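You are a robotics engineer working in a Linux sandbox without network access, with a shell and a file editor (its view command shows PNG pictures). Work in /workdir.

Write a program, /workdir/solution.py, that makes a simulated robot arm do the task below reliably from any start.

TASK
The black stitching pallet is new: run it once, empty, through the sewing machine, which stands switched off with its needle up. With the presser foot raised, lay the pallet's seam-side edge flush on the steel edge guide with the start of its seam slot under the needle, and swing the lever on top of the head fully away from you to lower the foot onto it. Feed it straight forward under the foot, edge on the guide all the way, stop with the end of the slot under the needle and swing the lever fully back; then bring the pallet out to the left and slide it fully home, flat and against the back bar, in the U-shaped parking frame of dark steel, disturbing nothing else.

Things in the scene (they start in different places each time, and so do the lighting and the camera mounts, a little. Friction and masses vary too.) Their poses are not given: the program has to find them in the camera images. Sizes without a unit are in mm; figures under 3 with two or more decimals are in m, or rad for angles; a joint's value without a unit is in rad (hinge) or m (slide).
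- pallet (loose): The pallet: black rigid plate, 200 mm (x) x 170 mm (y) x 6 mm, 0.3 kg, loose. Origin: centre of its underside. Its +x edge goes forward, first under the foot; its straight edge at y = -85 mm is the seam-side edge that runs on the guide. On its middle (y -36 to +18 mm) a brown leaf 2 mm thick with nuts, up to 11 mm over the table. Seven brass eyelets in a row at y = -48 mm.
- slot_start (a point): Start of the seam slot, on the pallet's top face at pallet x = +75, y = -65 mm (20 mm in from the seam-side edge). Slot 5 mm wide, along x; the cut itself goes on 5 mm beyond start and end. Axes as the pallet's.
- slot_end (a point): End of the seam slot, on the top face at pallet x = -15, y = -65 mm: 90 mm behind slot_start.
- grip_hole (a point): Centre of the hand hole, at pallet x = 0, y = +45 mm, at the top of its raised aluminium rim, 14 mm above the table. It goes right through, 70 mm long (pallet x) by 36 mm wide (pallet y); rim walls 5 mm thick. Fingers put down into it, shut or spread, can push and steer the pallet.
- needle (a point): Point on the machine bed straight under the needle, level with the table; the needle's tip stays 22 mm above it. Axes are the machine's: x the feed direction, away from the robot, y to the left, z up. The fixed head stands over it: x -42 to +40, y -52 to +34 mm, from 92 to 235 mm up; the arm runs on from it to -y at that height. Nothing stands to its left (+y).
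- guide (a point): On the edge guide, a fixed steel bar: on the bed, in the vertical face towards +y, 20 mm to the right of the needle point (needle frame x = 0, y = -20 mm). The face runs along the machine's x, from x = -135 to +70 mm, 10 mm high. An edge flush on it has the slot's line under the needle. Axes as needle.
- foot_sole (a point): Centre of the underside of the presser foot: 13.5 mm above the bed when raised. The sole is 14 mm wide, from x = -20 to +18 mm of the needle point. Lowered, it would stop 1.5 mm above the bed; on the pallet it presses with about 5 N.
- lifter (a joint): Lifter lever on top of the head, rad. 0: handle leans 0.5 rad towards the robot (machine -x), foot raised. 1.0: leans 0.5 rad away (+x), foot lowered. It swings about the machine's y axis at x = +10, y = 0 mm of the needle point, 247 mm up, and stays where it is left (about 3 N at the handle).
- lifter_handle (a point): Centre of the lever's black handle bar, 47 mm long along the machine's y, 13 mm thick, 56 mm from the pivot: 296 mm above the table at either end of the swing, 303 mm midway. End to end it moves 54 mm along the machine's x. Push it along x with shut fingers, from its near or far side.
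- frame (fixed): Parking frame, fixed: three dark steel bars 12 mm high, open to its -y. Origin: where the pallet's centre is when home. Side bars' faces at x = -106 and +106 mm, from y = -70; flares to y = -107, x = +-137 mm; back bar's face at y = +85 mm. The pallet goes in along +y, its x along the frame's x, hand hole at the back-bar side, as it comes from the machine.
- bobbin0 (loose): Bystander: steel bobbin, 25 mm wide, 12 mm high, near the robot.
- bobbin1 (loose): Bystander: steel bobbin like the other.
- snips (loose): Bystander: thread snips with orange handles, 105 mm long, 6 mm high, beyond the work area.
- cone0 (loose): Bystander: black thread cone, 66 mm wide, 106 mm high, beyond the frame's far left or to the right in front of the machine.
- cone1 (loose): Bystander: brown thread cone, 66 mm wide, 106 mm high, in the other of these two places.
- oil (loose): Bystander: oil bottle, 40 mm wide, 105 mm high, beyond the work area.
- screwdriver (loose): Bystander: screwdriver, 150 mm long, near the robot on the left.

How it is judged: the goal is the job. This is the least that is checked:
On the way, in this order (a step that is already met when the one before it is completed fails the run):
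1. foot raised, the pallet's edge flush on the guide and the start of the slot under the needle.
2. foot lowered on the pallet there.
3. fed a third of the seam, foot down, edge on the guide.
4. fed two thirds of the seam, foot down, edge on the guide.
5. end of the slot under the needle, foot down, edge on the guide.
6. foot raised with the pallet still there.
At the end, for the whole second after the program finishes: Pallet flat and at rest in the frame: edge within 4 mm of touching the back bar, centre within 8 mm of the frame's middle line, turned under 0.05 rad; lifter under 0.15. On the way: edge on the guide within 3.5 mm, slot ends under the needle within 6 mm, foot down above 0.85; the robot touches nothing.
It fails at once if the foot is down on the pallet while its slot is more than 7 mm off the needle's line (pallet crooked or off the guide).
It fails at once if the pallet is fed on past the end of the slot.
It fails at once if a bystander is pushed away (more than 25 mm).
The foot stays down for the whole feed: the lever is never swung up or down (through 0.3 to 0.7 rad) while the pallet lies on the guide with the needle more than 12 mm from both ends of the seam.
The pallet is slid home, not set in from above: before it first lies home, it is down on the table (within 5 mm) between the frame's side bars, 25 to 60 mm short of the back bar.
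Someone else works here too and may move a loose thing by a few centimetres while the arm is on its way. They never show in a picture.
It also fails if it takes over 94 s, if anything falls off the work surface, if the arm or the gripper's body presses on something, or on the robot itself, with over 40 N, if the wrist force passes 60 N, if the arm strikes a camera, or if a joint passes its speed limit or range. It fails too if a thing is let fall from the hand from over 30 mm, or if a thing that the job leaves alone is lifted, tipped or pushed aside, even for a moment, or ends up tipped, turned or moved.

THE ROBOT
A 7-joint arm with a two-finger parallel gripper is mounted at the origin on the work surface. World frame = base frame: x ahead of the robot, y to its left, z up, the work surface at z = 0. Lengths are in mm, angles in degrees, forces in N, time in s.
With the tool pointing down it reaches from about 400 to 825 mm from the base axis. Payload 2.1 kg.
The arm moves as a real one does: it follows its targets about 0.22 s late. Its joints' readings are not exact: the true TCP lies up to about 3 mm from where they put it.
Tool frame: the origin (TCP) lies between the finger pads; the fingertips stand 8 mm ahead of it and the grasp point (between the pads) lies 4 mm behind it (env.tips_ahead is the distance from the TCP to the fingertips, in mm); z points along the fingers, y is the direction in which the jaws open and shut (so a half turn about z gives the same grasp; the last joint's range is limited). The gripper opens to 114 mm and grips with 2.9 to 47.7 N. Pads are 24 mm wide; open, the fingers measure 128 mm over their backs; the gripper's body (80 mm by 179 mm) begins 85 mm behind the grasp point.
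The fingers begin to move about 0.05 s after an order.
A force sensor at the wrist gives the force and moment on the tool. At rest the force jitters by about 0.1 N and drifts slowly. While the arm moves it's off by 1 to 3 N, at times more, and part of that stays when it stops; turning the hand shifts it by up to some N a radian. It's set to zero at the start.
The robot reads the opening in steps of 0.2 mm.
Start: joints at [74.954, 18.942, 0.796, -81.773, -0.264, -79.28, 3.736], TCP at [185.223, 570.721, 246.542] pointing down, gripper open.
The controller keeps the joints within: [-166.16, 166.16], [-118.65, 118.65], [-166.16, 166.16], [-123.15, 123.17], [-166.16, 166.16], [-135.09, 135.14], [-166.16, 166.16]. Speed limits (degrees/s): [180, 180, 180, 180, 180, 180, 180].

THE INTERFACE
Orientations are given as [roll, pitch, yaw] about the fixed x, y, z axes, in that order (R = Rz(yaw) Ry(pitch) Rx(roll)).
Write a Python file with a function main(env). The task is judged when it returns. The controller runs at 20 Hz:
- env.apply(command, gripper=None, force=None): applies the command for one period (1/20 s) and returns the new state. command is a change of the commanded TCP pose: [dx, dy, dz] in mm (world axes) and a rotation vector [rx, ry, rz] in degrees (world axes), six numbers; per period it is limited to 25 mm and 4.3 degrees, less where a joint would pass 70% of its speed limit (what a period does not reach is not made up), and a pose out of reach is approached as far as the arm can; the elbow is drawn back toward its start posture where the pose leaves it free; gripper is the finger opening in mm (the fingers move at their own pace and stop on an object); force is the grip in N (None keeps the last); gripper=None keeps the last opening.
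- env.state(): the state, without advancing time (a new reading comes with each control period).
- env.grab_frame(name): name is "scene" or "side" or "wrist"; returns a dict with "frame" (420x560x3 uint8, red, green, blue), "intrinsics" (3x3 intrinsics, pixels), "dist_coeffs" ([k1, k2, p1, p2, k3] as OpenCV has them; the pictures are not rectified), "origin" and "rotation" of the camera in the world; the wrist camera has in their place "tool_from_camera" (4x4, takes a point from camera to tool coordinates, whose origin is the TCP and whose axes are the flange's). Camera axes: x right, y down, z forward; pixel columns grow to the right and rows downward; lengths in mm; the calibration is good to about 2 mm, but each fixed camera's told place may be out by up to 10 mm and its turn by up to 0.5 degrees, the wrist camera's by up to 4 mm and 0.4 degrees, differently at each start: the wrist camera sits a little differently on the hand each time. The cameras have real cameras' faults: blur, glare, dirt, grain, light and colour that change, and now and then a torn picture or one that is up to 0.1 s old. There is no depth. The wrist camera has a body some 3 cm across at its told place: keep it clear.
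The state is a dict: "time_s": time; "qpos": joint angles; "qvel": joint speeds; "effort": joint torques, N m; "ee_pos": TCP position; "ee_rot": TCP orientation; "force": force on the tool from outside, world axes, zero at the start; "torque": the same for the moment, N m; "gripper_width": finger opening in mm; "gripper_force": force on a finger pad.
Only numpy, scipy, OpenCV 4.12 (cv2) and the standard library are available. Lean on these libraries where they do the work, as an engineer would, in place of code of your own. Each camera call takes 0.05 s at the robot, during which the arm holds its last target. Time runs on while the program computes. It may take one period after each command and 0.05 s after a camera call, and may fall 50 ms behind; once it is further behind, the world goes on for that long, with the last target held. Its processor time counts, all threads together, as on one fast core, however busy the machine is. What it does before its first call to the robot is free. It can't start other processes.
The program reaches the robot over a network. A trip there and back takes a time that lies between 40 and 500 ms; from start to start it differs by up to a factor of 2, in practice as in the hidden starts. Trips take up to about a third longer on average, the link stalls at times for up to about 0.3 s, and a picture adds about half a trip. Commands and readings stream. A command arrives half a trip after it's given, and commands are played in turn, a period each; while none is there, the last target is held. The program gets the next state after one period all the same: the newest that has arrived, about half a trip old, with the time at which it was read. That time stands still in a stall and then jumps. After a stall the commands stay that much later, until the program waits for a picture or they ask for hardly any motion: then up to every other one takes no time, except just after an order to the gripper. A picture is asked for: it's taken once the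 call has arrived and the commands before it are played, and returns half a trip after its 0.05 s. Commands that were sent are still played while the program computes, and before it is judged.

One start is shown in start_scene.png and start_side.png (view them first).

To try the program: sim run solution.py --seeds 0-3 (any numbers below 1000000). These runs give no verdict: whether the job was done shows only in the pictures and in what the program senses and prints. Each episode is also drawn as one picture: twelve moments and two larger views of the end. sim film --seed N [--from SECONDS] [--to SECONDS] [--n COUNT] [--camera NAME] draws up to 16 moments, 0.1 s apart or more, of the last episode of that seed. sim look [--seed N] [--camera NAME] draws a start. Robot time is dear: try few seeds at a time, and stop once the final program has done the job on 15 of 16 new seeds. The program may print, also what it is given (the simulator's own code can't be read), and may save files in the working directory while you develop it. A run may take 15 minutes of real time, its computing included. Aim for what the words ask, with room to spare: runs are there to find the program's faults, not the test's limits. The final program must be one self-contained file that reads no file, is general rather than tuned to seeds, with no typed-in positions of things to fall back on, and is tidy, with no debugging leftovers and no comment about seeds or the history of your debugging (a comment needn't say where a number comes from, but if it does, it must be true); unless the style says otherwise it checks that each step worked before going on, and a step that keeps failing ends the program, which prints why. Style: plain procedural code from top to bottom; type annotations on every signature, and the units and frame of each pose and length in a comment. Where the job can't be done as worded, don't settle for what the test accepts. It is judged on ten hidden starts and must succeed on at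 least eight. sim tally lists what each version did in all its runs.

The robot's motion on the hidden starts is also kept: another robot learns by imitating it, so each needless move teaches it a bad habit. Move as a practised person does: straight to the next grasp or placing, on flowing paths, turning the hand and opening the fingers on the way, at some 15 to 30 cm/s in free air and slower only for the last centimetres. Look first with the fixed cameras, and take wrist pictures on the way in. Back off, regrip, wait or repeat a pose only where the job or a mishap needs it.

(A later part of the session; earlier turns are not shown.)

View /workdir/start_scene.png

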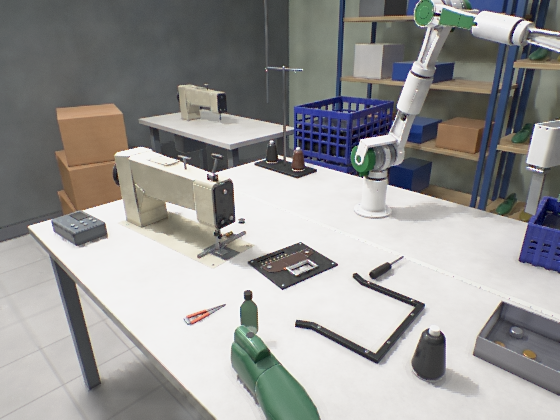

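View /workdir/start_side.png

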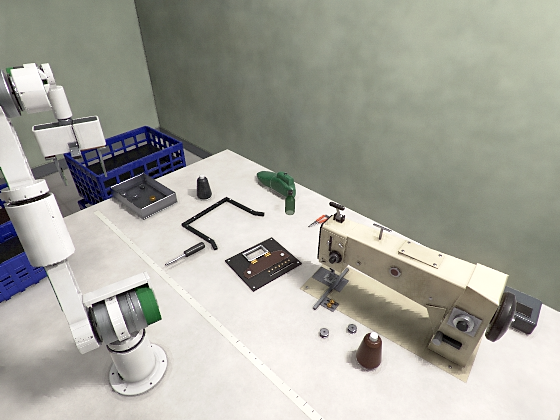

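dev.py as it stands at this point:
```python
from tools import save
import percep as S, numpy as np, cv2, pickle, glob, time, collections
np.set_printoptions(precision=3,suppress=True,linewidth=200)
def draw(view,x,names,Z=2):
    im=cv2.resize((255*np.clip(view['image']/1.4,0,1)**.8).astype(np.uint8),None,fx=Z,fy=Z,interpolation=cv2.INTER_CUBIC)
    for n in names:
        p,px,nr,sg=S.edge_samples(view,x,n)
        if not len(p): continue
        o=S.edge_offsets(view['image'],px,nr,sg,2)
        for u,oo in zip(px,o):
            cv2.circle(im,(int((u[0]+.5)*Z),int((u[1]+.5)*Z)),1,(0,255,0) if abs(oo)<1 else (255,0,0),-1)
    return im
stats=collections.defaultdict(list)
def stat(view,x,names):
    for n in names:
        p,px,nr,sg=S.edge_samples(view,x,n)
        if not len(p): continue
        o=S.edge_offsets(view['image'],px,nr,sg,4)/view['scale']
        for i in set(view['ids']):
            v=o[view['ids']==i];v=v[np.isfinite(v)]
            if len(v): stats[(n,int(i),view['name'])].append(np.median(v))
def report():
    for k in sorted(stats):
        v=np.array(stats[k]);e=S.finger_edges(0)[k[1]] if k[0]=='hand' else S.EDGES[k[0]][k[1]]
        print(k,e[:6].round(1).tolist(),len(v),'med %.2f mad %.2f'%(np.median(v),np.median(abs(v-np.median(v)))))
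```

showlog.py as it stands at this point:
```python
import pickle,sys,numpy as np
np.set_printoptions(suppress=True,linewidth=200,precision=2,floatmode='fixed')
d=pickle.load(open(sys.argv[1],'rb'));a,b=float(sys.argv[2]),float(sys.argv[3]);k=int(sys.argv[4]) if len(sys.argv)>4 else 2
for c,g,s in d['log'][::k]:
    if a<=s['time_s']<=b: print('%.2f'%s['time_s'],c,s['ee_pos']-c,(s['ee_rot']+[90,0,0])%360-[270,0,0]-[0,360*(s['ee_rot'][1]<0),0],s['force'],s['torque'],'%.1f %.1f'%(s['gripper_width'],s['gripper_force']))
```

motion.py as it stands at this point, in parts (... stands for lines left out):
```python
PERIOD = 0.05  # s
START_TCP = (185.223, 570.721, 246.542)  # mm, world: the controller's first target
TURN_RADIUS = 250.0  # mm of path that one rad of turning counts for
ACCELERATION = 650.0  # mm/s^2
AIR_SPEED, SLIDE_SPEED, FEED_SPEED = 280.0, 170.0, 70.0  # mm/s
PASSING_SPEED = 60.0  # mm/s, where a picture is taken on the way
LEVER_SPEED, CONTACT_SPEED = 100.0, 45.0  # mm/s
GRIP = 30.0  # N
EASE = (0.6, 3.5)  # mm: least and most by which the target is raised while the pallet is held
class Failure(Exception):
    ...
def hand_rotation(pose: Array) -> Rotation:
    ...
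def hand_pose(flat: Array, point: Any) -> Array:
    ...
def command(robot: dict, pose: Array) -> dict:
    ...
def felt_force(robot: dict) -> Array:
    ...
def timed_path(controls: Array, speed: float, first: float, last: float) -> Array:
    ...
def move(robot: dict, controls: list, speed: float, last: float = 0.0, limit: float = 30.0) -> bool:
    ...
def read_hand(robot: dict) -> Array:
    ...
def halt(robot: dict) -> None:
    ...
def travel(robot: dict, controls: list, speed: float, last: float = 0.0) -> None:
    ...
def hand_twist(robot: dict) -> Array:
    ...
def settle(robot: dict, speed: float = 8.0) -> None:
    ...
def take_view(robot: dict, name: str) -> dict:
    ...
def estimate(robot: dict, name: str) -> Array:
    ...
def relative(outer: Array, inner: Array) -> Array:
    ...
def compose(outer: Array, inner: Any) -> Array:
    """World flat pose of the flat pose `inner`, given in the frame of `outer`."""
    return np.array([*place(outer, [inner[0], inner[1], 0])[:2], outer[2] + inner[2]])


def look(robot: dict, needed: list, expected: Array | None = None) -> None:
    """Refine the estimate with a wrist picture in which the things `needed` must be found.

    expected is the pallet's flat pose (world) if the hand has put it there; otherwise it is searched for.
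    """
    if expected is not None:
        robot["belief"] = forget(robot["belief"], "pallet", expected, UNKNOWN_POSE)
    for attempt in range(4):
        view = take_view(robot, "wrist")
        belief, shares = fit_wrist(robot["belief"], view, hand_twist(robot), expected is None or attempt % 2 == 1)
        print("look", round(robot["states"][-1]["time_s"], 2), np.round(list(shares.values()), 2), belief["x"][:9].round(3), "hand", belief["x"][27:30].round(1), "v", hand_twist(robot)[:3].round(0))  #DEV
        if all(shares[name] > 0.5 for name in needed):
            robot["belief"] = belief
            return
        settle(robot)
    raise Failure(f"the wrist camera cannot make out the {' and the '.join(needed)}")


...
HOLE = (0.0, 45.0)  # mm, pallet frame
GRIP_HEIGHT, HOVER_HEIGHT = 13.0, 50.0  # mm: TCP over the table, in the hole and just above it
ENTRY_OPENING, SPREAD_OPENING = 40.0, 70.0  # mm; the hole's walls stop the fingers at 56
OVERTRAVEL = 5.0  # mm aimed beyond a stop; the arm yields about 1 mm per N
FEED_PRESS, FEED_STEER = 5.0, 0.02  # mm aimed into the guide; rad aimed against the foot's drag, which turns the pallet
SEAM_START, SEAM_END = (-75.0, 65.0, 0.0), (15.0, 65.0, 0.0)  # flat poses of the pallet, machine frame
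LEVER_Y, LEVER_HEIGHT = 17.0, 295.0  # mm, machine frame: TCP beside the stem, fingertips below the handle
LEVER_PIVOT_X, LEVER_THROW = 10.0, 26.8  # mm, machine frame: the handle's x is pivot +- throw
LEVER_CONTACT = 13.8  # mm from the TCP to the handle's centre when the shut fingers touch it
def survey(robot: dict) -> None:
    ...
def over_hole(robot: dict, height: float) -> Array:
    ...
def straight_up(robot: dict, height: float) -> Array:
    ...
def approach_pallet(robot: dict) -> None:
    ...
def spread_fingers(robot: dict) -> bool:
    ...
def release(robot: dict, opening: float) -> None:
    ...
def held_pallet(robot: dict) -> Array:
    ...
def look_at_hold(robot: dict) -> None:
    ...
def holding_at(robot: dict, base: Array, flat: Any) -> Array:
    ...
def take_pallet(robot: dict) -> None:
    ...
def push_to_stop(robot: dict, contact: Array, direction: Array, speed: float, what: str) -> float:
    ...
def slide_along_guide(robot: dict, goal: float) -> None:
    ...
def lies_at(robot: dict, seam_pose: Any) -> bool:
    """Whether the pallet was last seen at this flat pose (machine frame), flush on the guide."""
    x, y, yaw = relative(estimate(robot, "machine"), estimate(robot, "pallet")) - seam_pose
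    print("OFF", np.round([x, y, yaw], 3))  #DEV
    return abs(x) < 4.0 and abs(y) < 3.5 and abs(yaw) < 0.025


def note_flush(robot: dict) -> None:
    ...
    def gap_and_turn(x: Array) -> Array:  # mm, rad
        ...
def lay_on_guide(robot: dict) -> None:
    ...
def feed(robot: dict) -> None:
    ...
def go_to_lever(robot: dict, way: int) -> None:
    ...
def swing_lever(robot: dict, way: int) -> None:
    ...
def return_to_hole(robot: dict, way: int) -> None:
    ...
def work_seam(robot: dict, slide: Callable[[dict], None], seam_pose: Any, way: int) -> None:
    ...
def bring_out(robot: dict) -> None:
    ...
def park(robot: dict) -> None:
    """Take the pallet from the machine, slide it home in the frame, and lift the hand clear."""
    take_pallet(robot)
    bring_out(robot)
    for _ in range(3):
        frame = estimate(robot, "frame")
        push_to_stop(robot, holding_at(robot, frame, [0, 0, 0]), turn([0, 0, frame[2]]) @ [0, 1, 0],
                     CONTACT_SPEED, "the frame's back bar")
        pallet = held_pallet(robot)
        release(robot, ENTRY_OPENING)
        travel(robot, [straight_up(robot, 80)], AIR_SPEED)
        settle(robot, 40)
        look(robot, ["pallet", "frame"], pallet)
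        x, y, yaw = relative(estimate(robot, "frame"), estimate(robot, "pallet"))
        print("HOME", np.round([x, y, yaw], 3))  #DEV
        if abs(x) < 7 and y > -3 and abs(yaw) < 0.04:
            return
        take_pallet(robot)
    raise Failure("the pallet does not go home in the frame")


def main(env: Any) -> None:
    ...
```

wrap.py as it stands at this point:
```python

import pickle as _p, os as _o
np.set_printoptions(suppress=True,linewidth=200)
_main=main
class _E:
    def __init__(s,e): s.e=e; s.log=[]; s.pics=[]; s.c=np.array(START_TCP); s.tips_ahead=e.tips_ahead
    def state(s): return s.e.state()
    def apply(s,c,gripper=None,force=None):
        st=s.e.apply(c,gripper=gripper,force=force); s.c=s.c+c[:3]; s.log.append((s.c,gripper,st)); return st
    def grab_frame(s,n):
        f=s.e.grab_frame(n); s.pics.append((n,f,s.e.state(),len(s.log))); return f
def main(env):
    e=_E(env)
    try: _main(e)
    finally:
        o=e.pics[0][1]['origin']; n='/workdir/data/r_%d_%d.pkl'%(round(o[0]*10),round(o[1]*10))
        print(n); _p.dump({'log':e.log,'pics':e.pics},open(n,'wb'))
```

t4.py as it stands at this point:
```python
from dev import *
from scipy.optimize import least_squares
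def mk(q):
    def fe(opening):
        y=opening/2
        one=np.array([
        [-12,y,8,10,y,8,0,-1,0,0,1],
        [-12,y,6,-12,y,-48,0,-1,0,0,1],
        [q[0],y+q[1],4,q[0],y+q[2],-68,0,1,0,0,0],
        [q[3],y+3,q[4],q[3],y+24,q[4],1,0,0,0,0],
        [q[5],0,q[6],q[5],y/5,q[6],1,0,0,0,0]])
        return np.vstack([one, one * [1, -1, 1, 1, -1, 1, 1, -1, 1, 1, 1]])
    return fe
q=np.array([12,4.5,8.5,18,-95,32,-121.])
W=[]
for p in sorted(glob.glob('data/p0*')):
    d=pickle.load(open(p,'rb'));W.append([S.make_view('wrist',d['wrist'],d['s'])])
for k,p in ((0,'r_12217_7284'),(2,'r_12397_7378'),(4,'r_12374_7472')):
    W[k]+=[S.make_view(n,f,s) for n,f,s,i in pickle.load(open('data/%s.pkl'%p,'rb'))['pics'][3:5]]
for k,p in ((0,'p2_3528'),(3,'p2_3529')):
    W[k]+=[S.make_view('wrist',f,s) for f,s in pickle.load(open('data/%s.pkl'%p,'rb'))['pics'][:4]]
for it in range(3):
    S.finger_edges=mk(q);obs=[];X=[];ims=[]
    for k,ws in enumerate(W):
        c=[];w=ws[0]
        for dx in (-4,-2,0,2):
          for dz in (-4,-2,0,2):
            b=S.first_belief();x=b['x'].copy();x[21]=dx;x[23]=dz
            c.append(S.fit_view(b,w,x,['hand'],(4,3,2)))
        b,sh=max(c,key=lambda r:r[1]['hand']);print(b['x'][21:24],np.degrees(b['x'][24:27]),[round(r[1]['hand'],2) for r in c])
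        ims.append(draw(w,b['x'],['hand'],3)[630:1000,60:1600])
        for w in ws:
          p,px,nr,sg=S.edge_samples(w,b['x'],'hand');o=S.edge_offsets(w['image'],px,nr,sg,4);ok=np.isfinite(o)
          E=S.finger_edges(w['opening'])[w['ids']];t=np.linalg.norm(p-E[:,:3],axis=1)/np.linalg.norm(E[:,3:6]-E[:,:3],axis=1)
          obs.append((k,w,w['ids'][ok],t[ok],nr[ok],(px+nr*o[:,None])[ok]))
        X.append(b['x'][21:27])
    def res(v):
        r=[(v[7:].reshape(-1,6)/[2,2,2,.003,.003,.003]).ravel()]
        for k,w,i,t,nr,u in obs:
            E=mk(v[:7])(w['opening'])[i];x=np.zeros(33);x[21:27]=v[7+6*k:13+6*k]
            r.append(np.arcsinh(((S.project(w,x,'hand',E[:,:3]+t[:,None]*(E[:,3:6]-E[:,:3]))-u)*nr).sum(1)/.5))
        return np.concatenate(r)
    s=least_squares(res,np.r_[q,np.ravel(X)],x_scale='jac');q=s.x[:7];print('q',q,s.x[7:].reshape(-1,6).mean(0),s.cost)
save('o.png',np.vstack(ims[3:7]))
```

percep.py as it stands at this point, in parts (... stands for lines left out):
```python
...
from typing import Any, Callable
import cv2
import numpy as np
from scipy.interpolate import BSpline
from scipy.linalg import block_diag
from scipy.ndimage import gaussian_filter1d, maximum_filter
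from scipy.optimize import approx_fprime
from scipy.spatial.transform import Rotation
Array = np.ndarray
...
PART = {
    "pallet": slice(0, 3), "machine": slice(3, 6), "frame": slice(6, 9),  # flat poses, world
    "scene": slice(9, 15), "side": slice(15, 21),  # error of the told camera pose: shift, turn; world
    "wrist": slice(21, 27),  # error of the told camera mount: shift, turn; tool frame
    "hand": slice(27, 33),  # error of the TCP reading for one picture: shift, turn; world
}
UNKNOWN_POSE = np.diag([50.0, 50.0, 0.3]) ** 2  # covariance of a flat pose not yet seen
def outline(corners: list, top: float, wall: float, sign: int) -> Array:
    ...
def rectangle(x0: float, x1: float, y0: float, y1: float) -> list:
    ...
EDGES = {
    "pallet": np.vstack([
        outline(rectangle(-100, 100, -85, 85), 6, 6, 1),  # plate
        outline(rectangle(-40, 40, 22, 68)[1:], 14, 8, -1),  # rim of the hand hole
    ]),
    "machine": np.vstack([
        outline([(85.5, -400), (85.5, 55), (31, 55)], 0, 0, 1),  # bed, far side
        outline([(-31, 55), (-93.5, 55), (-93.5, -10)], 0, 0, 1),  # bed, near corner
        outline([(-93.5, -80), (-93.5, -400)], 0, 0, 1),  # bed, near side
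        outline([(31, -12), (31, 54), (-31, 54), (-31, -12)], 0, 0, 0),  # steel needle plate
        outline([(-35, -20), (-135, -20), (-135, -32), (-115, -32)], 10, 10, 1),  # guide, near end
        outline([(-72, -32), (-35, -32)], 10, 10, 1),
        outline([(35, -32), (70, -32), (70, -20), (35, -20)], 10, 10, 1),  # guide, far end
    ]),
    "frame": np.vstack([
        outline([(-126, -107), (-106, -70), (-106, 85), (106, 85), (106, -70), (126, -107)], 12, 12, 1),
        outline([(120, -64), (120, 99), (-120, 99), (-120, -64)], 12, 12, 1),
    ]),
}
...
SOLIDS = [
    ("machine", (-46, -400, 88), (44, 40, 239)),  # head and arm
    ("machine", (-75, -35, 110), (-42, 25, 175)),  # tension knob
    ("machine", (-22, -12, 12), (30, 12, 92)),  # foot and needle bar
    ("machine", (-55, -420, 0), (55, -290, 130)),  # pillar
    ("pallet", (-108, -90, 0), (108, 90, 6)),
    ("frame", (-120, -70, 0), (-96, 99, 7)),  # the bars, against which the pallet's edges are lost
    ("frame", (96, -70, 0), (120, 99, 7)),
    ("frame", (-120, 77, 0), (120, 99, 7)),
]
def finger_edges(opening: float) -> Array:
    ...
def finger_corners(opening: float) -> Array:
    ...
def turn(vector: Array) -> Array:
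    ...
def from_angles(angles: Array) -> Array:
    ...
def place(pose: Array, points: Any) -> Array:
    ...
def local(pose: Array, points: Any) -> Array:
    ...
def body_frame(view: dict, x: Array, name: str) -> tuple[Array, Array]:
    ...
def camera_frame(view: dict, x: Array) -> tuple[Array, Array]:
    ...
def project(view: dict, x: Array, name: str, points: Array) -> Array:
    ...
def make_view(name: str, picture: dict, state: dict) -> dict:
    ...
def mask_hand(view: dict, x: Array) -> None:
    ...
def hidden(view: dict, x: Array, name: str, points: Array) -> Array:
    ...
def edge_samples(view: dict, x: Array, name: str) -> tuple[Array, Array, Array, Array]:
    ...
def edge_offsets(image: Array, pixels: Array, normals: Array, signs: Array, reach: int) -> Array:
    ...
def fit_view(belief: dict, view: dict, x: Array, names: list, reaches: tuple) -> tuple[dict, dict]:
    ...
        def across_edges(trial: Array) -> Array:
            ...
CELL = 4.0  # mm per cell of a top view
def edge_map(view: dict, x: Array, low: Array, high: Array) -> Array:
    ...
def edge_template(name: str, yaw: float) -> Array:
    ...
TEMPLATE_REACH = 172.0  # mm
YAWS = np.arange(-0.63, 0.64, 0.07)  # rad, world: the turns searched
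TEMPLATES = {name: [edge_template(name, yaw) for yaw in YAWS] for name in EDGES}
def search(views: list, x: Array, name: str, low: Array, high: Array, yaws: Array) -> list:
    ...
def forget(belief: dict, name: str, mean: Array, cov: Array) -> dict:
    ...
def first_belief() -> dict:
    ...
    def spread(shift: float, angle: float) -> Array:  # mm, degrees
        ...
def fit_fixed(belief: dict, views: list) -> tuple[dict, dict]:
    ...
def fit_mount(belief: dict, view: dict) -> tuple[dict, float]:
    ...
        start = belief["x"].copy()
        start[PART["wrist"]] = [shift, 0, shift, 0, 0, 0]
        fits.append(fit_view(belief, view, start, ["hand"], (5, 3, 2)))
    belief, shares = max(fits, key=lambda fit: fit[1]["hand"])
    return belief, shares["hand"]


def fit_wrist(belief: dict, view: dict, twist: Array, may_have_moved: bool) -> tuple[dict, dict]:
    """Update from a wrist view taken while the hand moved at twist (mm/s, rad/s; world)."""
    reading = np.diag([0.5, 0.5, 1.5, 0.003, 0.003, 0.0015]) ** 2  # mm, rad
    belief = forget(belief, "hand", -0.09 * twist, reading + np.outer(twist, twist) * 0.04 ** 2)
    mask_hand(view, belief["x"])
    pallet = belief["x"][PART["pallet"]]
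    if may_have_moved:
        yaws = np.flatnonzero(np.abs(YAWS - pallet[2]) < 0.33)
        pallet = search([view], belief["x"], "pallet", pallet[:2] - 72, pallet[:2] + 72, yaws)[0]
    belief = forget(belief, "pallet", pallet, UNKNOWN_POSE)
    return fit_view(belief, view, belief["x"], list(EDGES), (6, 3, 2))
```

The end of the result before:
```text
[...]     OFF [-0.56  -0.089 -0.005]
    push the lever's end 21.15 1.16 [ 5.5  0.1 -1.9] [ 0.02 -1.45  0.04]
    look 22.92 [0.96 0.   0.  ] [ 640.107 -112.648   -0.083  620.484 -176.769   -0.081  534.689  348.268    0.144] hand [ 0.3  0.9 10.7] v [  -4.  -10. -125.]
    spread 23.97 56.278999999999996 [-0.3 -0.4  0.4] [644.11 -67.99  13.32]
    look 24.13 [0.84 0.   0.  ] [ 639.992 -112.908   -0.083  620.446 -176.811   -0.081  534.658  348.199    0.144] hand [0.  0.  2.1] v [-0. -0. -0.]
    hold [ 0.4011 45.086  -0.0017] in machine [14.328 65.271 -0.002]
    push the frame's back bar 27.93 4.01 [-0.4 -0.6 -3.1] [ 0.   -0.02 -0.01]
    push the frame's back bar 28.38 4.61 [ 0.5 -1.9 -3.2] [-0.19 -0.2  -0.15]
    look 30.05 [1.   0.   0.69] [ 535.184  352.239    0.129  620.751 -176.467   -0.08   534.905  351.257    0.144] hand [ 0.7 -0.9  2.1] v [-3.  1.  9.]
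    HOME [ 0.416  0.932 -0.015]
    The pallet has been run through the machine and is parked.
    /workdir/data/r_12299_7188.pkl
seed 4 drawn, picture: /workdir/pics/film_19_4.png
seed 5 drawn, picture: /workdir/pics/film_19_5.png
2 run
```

```bash
cd /workdir; python3 - <<'E'
s=open('motion.py').read()
s=s.replace('''  #DEV
        if all(shares''','''  #DEV
        robot["env"].fits.append((view, belief["x"]))  #DEV
        if all(shares''')
open('motion.py','w').write(s)
s=open('wrap.py').read()
s=s.replace("s.log=[];","s.log=[]; s.fits=[];").replace("'pics':e.pics}","'pics':e.pics,'fits':[x for v,x in e.fits]}")
open('wrap.py','w').write(s)
E
cat > t5.py <<'E'
from dev import *
ims=[]
for p,ks in (('r_12374_7472',(3,4,5,6,7,8,14)),('r_12299_7188',(3,4,6,7,14))):
    P=pickle.load(open('data/%s.pkl'%p,'rb'))['pics']
    for k in ks:
        n,f,s,i=P[k];w=S.make_view(n,f,s);ims.append((255*np.clip(w['image']/1.6,0,1)**.7).astype(np.uint8)[:340])
save('o.png',np.vstack([np.hstack(ims[i:i+3]) for i in (0,3,6,9)]))
E
python3 t5.py
```

View /workdir/pics/o.png

View /workdir/pics/film_19_4.png

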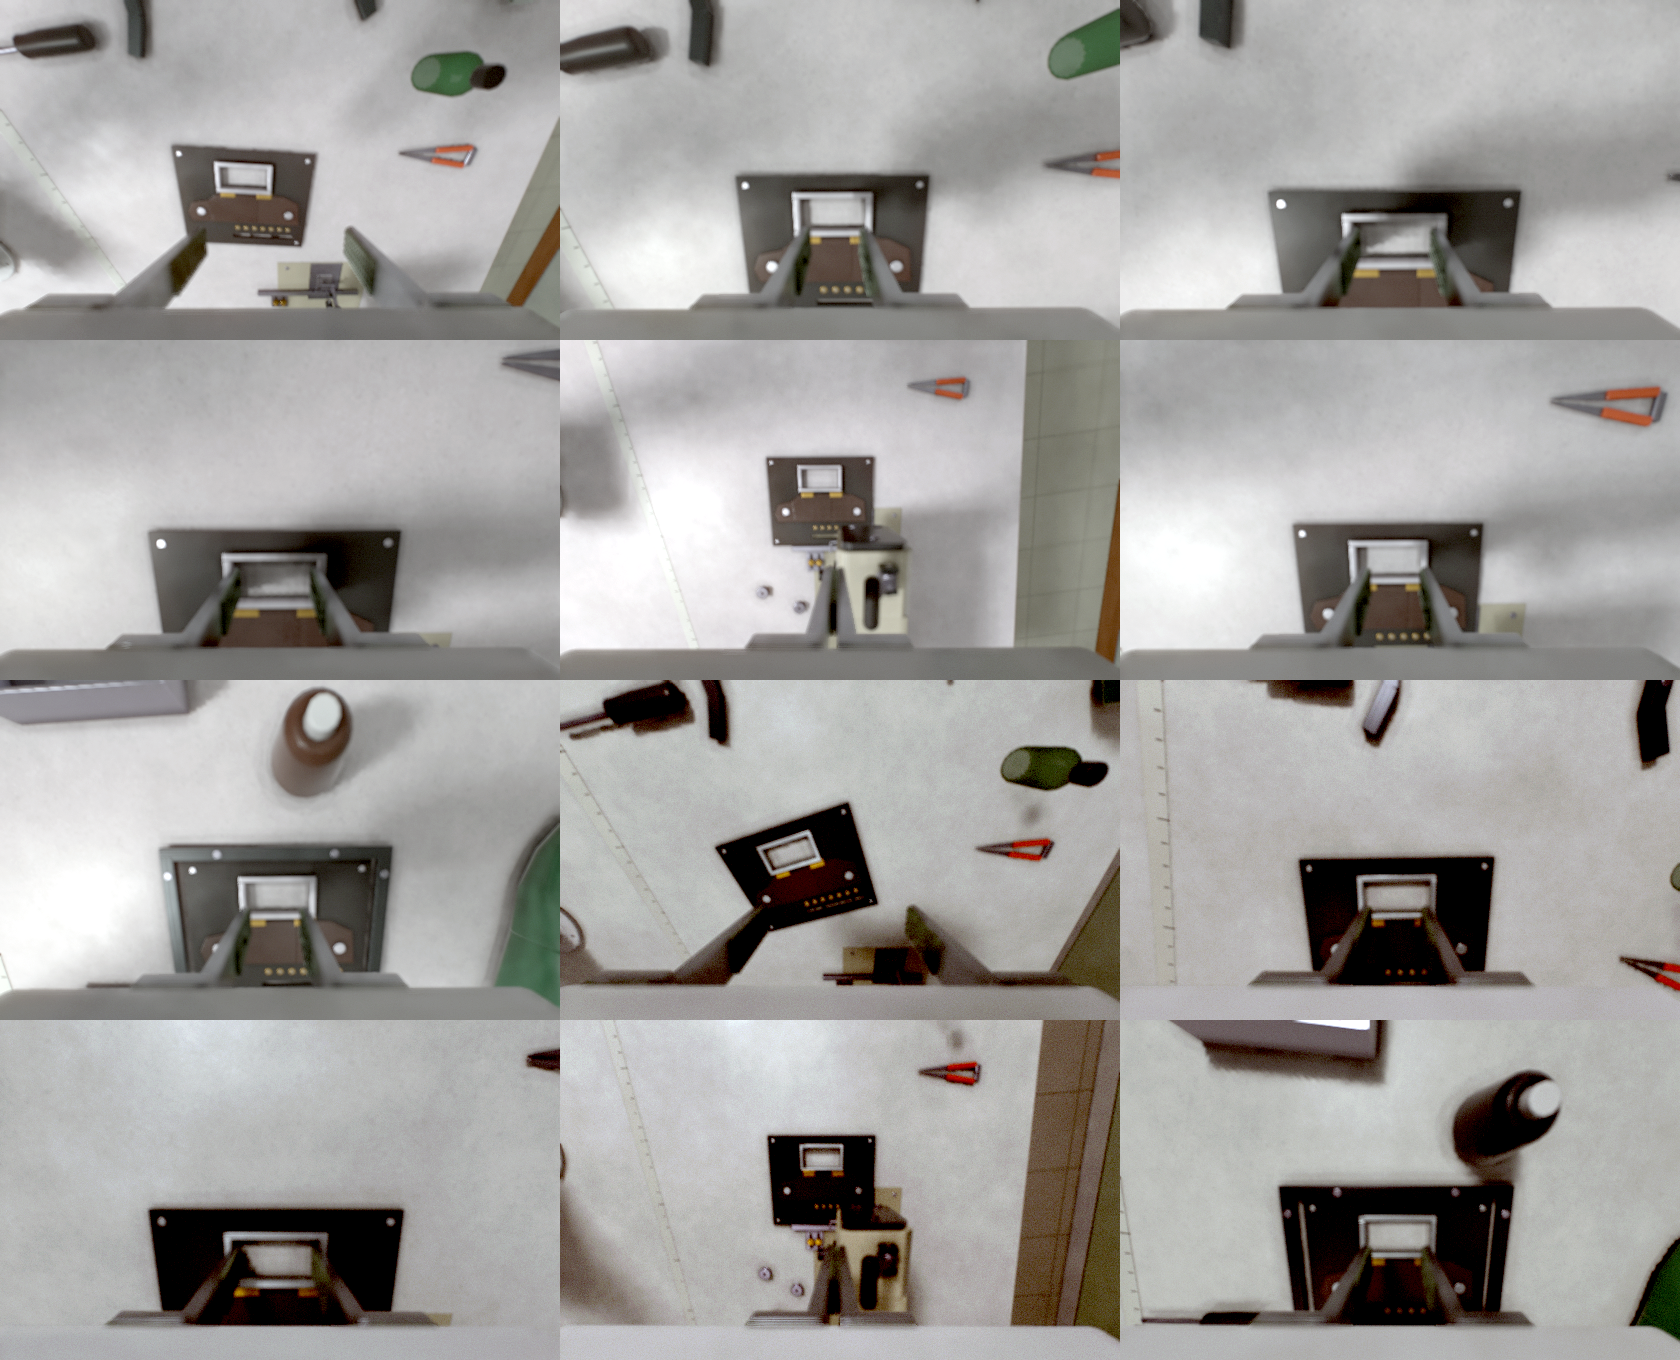

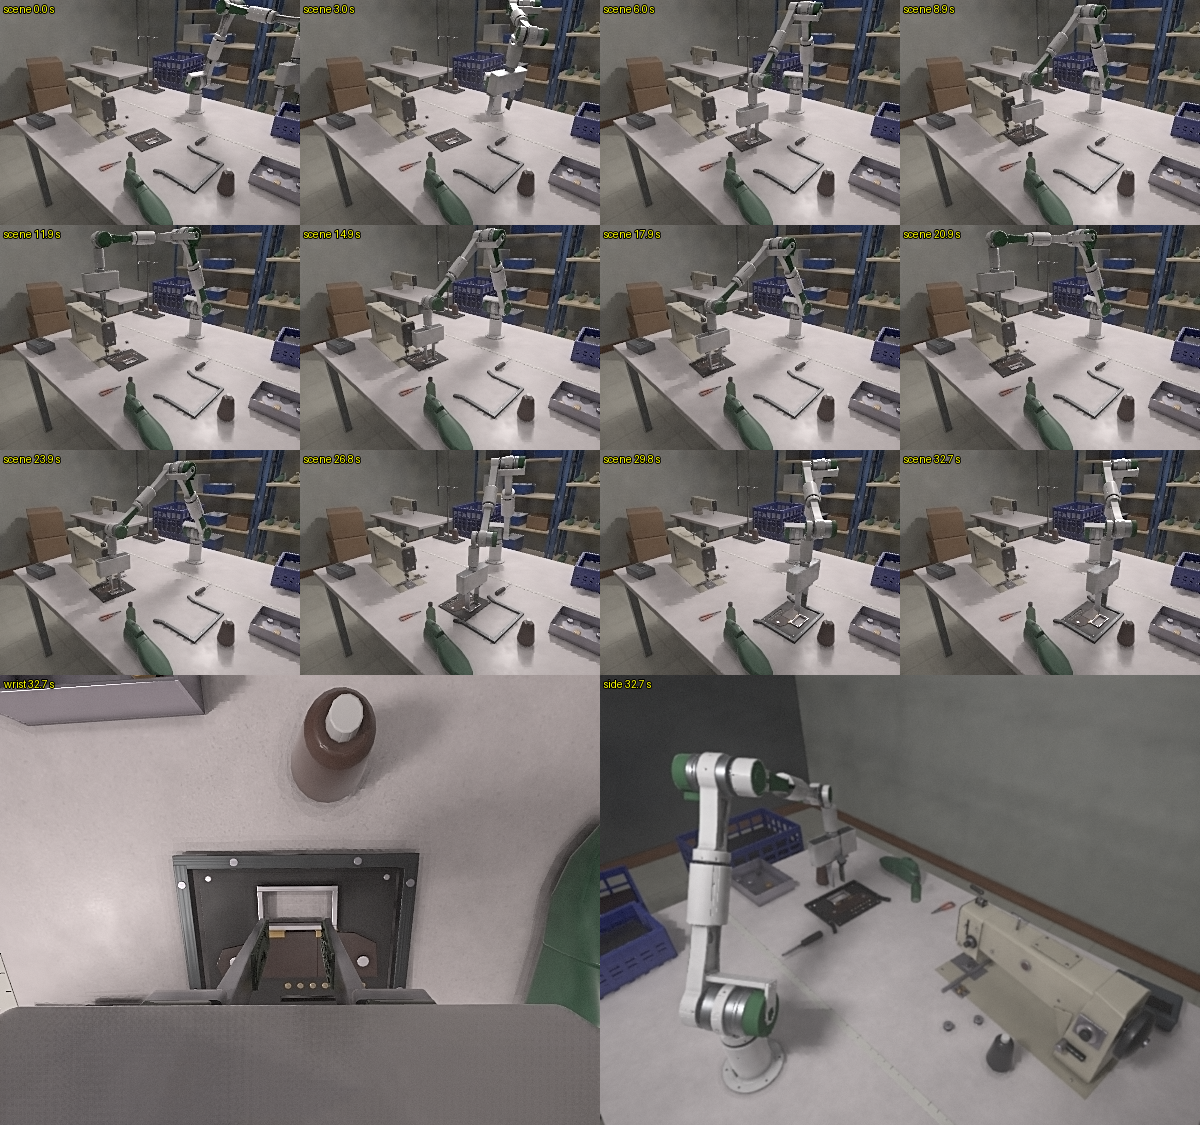

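```bash
cd /workdir; python3 - <<'E'
def rep(a,b):
    global s
    assert s.count(a)==1,a
    s=s.replace(a,b)
s=open('percep.py').read()
a=s.index("def fit_wrist(")
s=s[:a]+'''def fit_wrist(belief: dict, view: dict, twist: Array, expected: Array) -> tuple[dict, dict]:
    """Update from a wrist view taken while the hand moved at twist (mm/s, rad/s; world).

    The pallet is looked for at the flat pose `expected` (world), and round about if it fits badly there.
    """
    reading = np.diag([0.5, 0.5, 1.5, 0.003, 0.003, 0.0015]) ** 2  # mm, rad
    age, age_spread = 0.09, 0.04  # s by which the picture is older than the reading
    belief = forget(belief, "hand", -age * twist, reading + np.outer(twist, twist) * age_spread ** 2)
    mask_hand(view, belief["x"])

    def fit_from(pallet: Array) -> tuple[dict, dict]:
        start = forget(belief, "pallet", pallet, UNKNOWN_POSE)
        return fit_view(start, view, start["x"], list(EDGES), (6, 3, 2))

    fits = [fit_from(expected)]
    if fits[0][1]["pallet"] < 0.8:
        yaws = np.flatnonzero(np.abs(YAWS - expected[2]) < 0.4)
        fits.append(fit_from(search([view], belief["x"], "pallet", expected[:2] - 80, expected[:2] + 80, yaws)[0]))
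    return max(fits, key=lambda fit: fit[1]["pallet"])
'''
open('percep.py','w').write(s)
s=open('motion.py').read()
rep('''    expected is the pallet's flat pose (world) if the hand has put it there; otherwise it is searched for.
    """
    if expected is not None:
        robot["belief"] = forget(robot["belief"], "pallet", expected, UNKNOWN_POSE)
    for attempt in range(4):''','''    expected is the pallet's flat pose (world) if the hand has moved it since it was last seen.
    """
    if expected is None:
        expected = estimate(robot, "pallet")
    for _ in range(4):''')
rep("expected is None or attempt % 2 == 1","expected")
rep("y > -3 and","y > -6 and")
rep("> 0.5 for name","> 0.55 for name")
open('motion.py','w').write(s)
E
cat > plot.py <<'E'
import pickle,sys,numpy as np,cv2
im=np.full((330*len(sys.argv[1:]),1900,3),255,np.uint8)
for j,p in enumerate(sys.argv[1:]):
    d=pickle.load(open(p,'rb'));S={s['time_s']:s for c,g,s in d['log']};t=np.array(sorted(S));P=np.array([S[k]['ee_pos'] for k in t]);F=np.array([np.linalg.norm(S[k]['force']) for k in t]);G=np.array([S[k]['gripper_width'] for k in t])
    v=np.linalg.norm(P[2:]-P[:-2],axis=1)/(t[2:]-t[:-2]);y0=330*j+315
    for k in range(36): cv2.line(im,(k*55,y0),(k*55,y0-300),(220,220,220));cv2.putText(im,str(k),(k*55,y0+12),0,.4,(0,0,0))
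    for tt,y,c in ((t[1:-1],v,(0,0,0)),(t,F*10,(0,0,255)),(t,G,(0,160,0)),(t,P[:,2],(255,150,0))): cv2.polylines(im,[np.c_[tt*55,y0-y].astype(np.int32)],False,c)
cv2.imwrite('pics/o.png',im)
E
python3 plot.py data/r_12299_7188.pkl data/r_12374_7472.pkl; python3 showlog.py data/r_12299_7188.pkl 8.1 9.3 1
```

View /workdir/pics/o.png

```text
8.11 [555.12 -67.29  13.88] [-0.24  6.80 -0.32] [ 0.13 -0.05 85.31] [-0.37  0.98 -2.41] [ 0.35  0.08 -0.01] 56.3 29.9
8.16 [555.12 -67.29  13.88] [-0.18  6.82 -0.51] [ 0.15 -0.08 85.30] [-1.13  1.64 -2.28] [ 0.32  0.04 -0.02] 56.3 29.9
8.21 [555.12 -67.29  13.88] [ 0.03  6.76 -0.67] [ 0.15 -0.17 85.31] [-1.68  3.10  0.31] [ 0.76 -0.11 -0.00] 56.3 30.0
8.26 [555.12 -67.29  13.88] [ 0.03  6.74 -0.71] [ 0.18 -0.23 85.30] [-2.83  5.03  2.83] [ 0.90  0.02 -0.00] 56.3 30.0
8.31 [555.12 -67.29  13.88] [ 0.03  6.72 -0.73] [ 0.21 -0.28 85.30] [-3.90  5.73  4.49] [ 1.13  0.09 -0.01] 56.3 30.1
8.47 [555.17 -63.93  13.54] [ 0.09  3.35 -0.32] [ 0.25 -0.33 85.31] [-4.72  6.25  4.11] [ 1.19  0.27 -0.04] 56.3 30.1
8.53 [555.23 -60.58  13.20] [ 0.07 -0.01  0.03] [ 0.25 -0.33 85.31] [-4.73  6.15  3.84] [ 1.19  0.30 -0.05] 56.3 30.1
8.57 [555.23 -60.58  13.20] [ 0.16 -0.00  0.06] [ 0.25 -0.31 85.31] [-4.38  5.80  3.35] [ 1.11  0.32 -0.05] 56.3 30.0
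8.62 [555.23 -60.58  13.20] [ 0.54 -0.02  0.04] [ 0.21 -0.24 85.31] [-3.21  4.78  1.64] [ 0.89  0.21 -0.05] 56.3 30.0
8.68 [555.23 -60.58  13.20] [ 0.67 -0.00  0.05] [ 0.20 -0.18 85.30] [-3.20  3.81  1.41] [ 0.73  0.24 -0.01] 56.3 30.0
8.72 [555.23 -60.58  13.20] [ 1.35 -0.04 -0.03] [ 0.11 -0.11 85.30] [-1.36  2.72 -1.28] [0.56 0.16 0.00] 56.3 29.9
8.78 [555.23 -60.58  13.20] [ 1.67 -0.05 -0.07] [ 0.05 -0.04 85.30] [-1.15  2.16 -0.50] [ 0.45  0.22 -0.00] 56.3 30.0
8.82 [555.23 -60.58  13.20] [ 1.65 -0.04 -0.08] [ 0.02  0.01 85.30] [-0.65  1.53 -0.76] [ 0.37  0.28 -0.00] 56.3 30.0
8.88 [555.23 -60.58  13.20] [ 1.65 -0.04 -0.06] [-0.02  0.03 85.30] [ 0.17  1.53 -0.63] [0.35 0.27 0.01] 56.3 30.0
8.93 [555.23 -60.58  13.20] [ 1.65 -0.03  0.01] [-0.06  0.03 85.30] [ 0.33  1.27 -1.19] [0.33 0.20 0.00] 56.1 13.5
8.97 [555.23 -60.58  13.20] [ 1.83 -1.10  0.32] [-0.14  0.13 85.43] [-0.06 -0.09  0.08] [ 0.01 -0.00  0.01] 52.8 0.0
9.03 [555.23 -60.58  14.96] [ 1.83 -2.15 -1.16] [-0.20  0.14 85.48] [-0.21 -0.02  0.19] [-0.00  0.01 -0.00] 47.1 0.0
9.07 [555.24 -60.58  18.11] [ 1.46 -2.84 -4.29] [-0.19  0.12 85.32] [-0.11 -0.16  0.14] [0.00 0.01 0.00] 40.7 0.0
9.12 [555.27 -60.59  22.81] [ 1.07 -3.44 -8.95] [-0.18  0.10 85.18] [-0.07  0.33  0.07] [ 0.01  0.01 -0.01] 34.2 0.0
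9.18 [555.33 -60.61  29.15] [  0.61  -3.29 -14.74] [-0.14  0.09 85.13] [-0.01  0.04  0.07] [-0.01  0.01  0.00] 27.4 0.0
9.22 [555.47 -60.64  37.08] [  0.14  -2.44 -21.44] [-0.09  0.06 85.14] [ 0.14  0.22 -0.55] [ 0.00  0.00 -0.00] 20.7 0.0
9.28 [555.71 -60.70  46.59] [ -0.61  -1.83 -28.94] [-0.06  0.04 85.15] [ 0.05 -0.34 -0.06] [-0.01  0.00  0.01] 14.0 0.0
```

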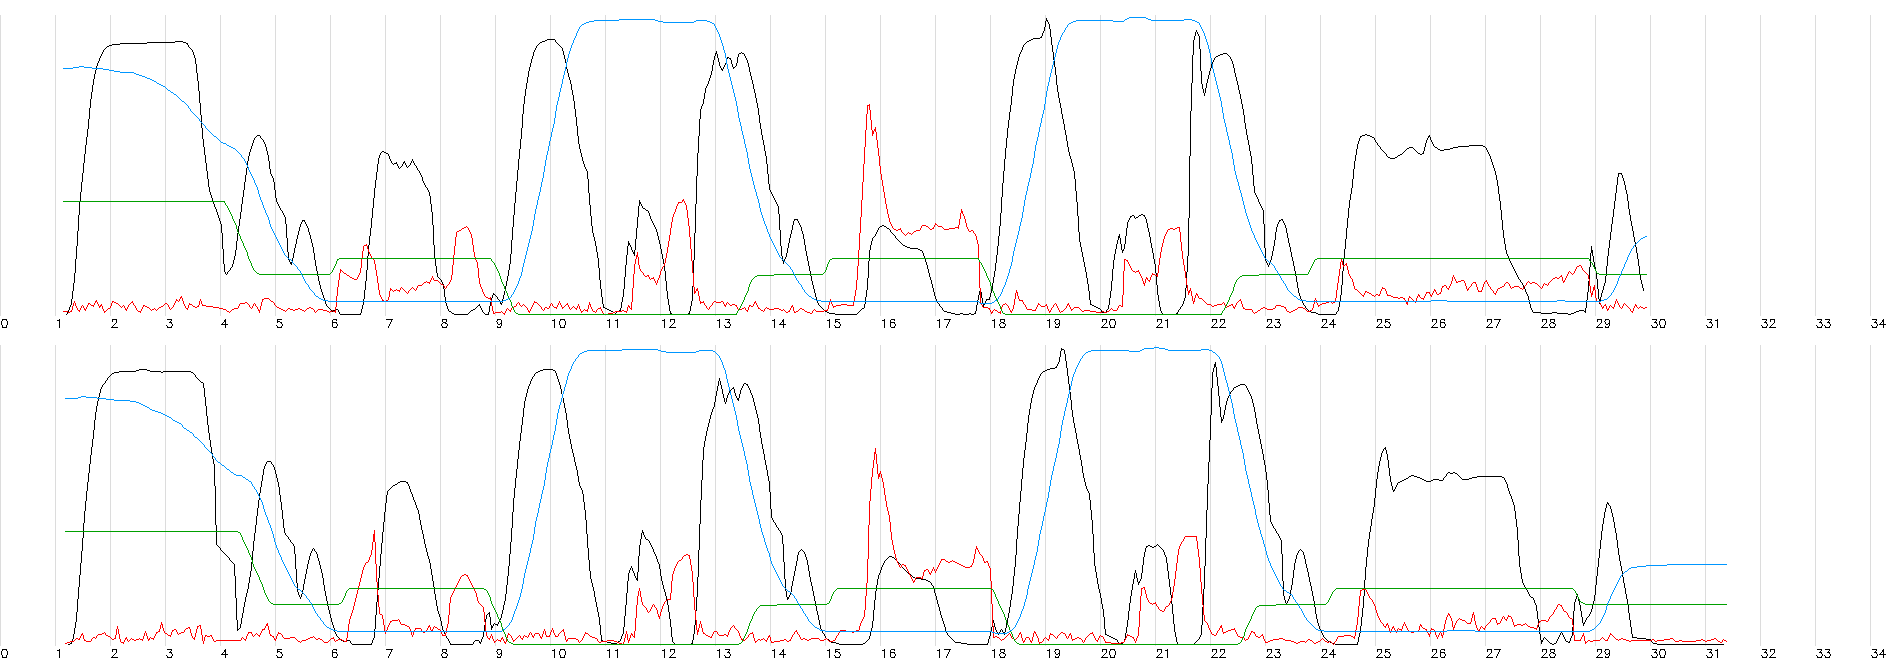

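```bash
cd /workdir; python3 - <<'E'
s=open('motion.py').read()
s=s.replace("abs(x) < 4.0 and abs(y) < 3.5 and","abs(x) < 4.0 and -6.0 < y < 3.5 and")
open('motion.py','w').write(s)
E
cat > inj.py <<'E'

_look=look; _n=[0]
def look(robot,needed,expected=None):
    _look(robot,needed,expected); _n[0]+=1
    if _n[0] in (2,3) and robot["hold"] is None: robot["belief"]["x"][1]+=14
_lies=lies_at; _m=[0]
def lies_at(robot,p):
    _m[0]+=1
    return _lies(robot,p) and _m[0] not in (1,3)
E
cat percep.py motion.py inj.py wrap.py > devrun.py; sim run devrun.py --seeds 6 | grep -v "  feed"
```

```text
seed 6: ran (48.42 s, 0.97 s of it while the program computed)
  peaks (forces smoothed over 0.04 s; joint_speed as a share of its limit): {'wrist_N': 36.46, 'joint_speed': 0.23}
  printed:
    survey [0.97 0.96 1.   0.93] [ 533.12    42.249   -0.108  606.357 -178.845   -0.039  553.984  332.487    0.109] [-1.34 -1.31  3.42]
    look 3.94 [0.88 0.97 0.72] [ 530.407   42.337   -0.106  603.997 -181.57    -0.038  551.582  329.131    0.109] hand [-1.2 13.1  5.8] v [  12. -122.  -59.]
    look 4.96 [0.96 0.   0.79] [ 531.16    36.591   -0.103  604.506 -184.101   -0.038  552.174  326.18     0.106] hand [ 0.9 -0.  10. ] v [ -12.    2. -124.]
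    look 5.58 [0.96 0.   0.95] [ 530.962   36.117   -0.104  604.536 -184.065   -0.038  552.231  326.272    0.105] hand [ 0.1 -1.3  2.1] v [-1. 12. -4.]
    look 7.78 [0.98 0.   0.77] [ 530.71    36.483   -0.105  604.716 -184.432   -0.039  552.448  325.934    0.104] hand [-0.1  0.1  1.1] v [-1. -0. 10.]
    look 8.69 [0.96 0.   0.85] [ 531.072   36.438   -0.104  604.701 -184.447   -0.038  552.388  325.926    0.104] hand [ 0.2 -0.3  2.3] v [ -0.   3. -10.]
    spread 9.74 56.278999999999996 [-0.2  0.   0.4] [535.69  81.36  13.25]
    look 9.92 [0.94 0.   0.7 ] [ 530.967   36.361   -0.105  604.587 -184.37    -0.038  552.291  326.051    0.104] hand [ 0.2 -0.2  1.6] v [ 0.  0. -0.]
    hold [-0.003  45.2467 -0.0008] in machine [-82.042 217.741  -0.066]
    push the edge guide 11.62 1.16 [-0.2  1.4 -1.8] [ 0.52  0.01 -0.01]
    look 11.74 [0.9 0.7 0. ] [ 531.391 -117.549   -0.037  604.601 -184.321   -0.038  552.31   326.01     0.104] hand [0.4 0.3 1.2] v [-5. -3.  0.]
    hold [-0.0455 44.7496  0.    ] in machine [-75.696  63.939   0.001]
    flush [-1.0614  0.0008] [ 531.54  -117.453   -0.037  604.73  -184.745   -0.037  552.351  325.85     0.104]
    along 11.74 [-75.748  64.467  -0.001] [-0.3  2.  -1.7]
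    look 14.37 [0.94 0.5  0.  ] [ 531.46  -117.964   -0.037  604.361 -184.814   -0.037  552.346  325.909    0.104] hand [-0.   0.8  0.4] v [ 2. -8.  1.]
    OFF [-0.311 -0.877 -0.   ]
    look 16.13 [0.92 0.7  0.  ] [ 531.224 -117.734   -0.036  604.259 -184.89    -0.037  552.348  325.9      0.104] hand [-0.2  0.4  9.5] v [   3.   -4. -125.]
    spread 17.23 56.278999999999996 [-0.6  0.2  0.4] [532.83 -73.24  13.28]
    look 17.57 [0.94 0.7  0.  ] [ 531.006 -117.886   -0.037  604.302 -184.669   -0.037  552.335  325.934    0.104] hand [-0.  -0.3  1.8] v [-0.  0. -0.]
    hold [ 0.1564 44.6818 -0.0018] in machine [-75.685  64.062  -0.001]
    push the edge guide 18.61 1.03 [ 0.   2.1 -1. ] [ 0.62 -0.02 -0.01]
    look 18.73 [0.92 0.7  0.  ] [ 531.649 -117.841   -0.035  604.32  -184.479   -0.036  552.325  325.968    0.104] hand [-0.  -0.3  1.6] v [ 0. -0.  0.]
    hold [ 0.1015 44.4986 -0.0038] in machine [-75.038  63.961   0.001]
    flush [-1.0392  0.0012] [ 531.725 -117.601   -0.035  604.426 -184.673   -0.035  552.343  325.874    0.104]
    along 18.73 [-75.071  64.243  -0.   ] [ 0.1  3.3 -0.9]
    look 21.36 [0.94 0.6  0.  ] [ 532.248 -117.566   -0.038  604.235 -184.693   -0.035  552.324  325.971    0.104] hand [ 0.1  1.3 -0.3] v [  0. -11.   1.]
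    OFF [ 0.704 -0.439 -0.003]
    push the lever's end 22.56 -0.36 [-7.8  0.9 -2.5] [ 0.25  1.71 -0.02]
    look 24.43 [0.94 0.7  0.  ] [ 531.679 -117.619   -0.034  604.19  -184.723   -0.035  552.335  325.958    0.104] hand [ 1.3  0.8 15.2] v [ -11.   -6. -128.]
    spread 25.48 56.278999999999996 [-0.5  0.5  0.6] [533.34 -72.65  13.29]
    look 25.66 [0.94 0.6  0.  ] [ 531.707 -117.86    -0.035  604.247 -184.645   -0.035  552.33   325.963    0.104] hand [-0.  -0.3  1.6] v [-0.  0.  0.]
    hold [ 0.0454 45.2522 -0.001 ] in machine [-74.836  64.203  -0.   ]
    look 27.68 [0.91 0.   0.  ] [ 617.711 -119.954   -0.056  604.261 -184.667   -0.035  552.35   325.917    0.104] hand [-0.2  0.   1.7] v [ 2. -0.  0.]
    hold [ 0.4851 43.9031  0.0263] in machine [11.174 65.145 -0.021]
    along 27.68 [11.174 65.145 -0.021] [-13.2   5.4  10.8]
    along 28.18 [14.721 65.078 -0.021] [-13.2   5.3  10.7]
    look 30.9 [0.98 0.1  0.  ] [ 621.796 -121.591   -0.06   604.168 -184.65    -0.035  552.35   325.938    0.104] hand [-0.1  0.8  0.1] v [ 2. -9.  0.]
    OFF [ 0.402 -1.36  -0.025]
    look 32.67 [0.94 0.   0.  ] [ 621.509 -120.236   -0.057  604.138 -184.638   -0.035  552.349  325.955    0.104] hand [-0.1  0.8 10.5] v [   1.  -10. -126.]
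    spread 33.71 56.278999999999996 [-0.7  0.1  0.5] [624.3  -75.42  13.32]
    look 33.88 [0.94 0.   0.  ] [ 621.561 -120.098   -0.056  604.145 -184.648   -0.035  552.364  325.929    0.104] hand [-0.  -0.   1.8] v [0. 0. 0.]
    hold [ 0.2244 44.7554 -0.0026] in machine [15.135 65.123 -0.021]
    look 34.55 [0.94 0.   0.  ] [ 621.333 -121.114   -0.035  604.152 -184.664   -0.035  552.383  325.894    0.104] hand [-0.   0.   1.7] v [ 0. -0. -0.]
    hold [ 0.2187 44.6351  0.0004] in machine [14.934 64.115  0.   ]
    along 34.55 [14.934 64.115  0.   ] [-3.8  4.5  6. ]
    look 37.17 [1.  0.1 0. ] [ 621.358 -122.219   -0.038  604.06  -184.658   -0.035  552.388  325.945    0.104] hand [-0.1  1.1 -0.1] v [  1. -10.   0.]
    OFF [ 0.08  -1.988 -0.002]
    push the lever's end 38.38 0.38 [ 6.6  0.9 -3.2] [ 0.15 -1.75  0.03]
    look 40.15 [0.94 0.   0.  ] [ 621.383 -121.204   -0.036  604.067 -184.651   -0.035  552.382  325.958    0.104] hand [-0.1  0.3 10.3] v [   1.   -3. -125.]
    spread 41.19 56.278999999999996 [-0.5  0.2 -0.1] [623.12 -76.37  13.32]
    look 41.36 [0.96 0.   0.  ] [ 621.218 -121.129   -0.034  604.036 -184.656   -0.035  552.402  325.938    0.103] hand [0.  0.  1.7] v [-0. -0. -0.]
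    hold [ 0.3513 44.7864 -0.0034] in machine [14.924 64.095  0.001]
    push the frame's back bar 45.01 0.94 [-0.5 -0.5 -2.3] [-0.01  0.01  0.08]
    look 47.02 [0.89 0.   0.72] [ 553.926  325.831    0.107  603.956 -184.562   -0.036  552.28   326.636    0.105] hand [-0.  -0.5  1.4] v [-1. -1.  9.]
    HOME [ 1.553 -0.973  0.003]
    The pallet has been run through the machine and is parked.
    /workdir/data/r_12243_7260.pkl
seed 6 drawn, picture: /workdir/pics/film_20_6.png
1 run
```

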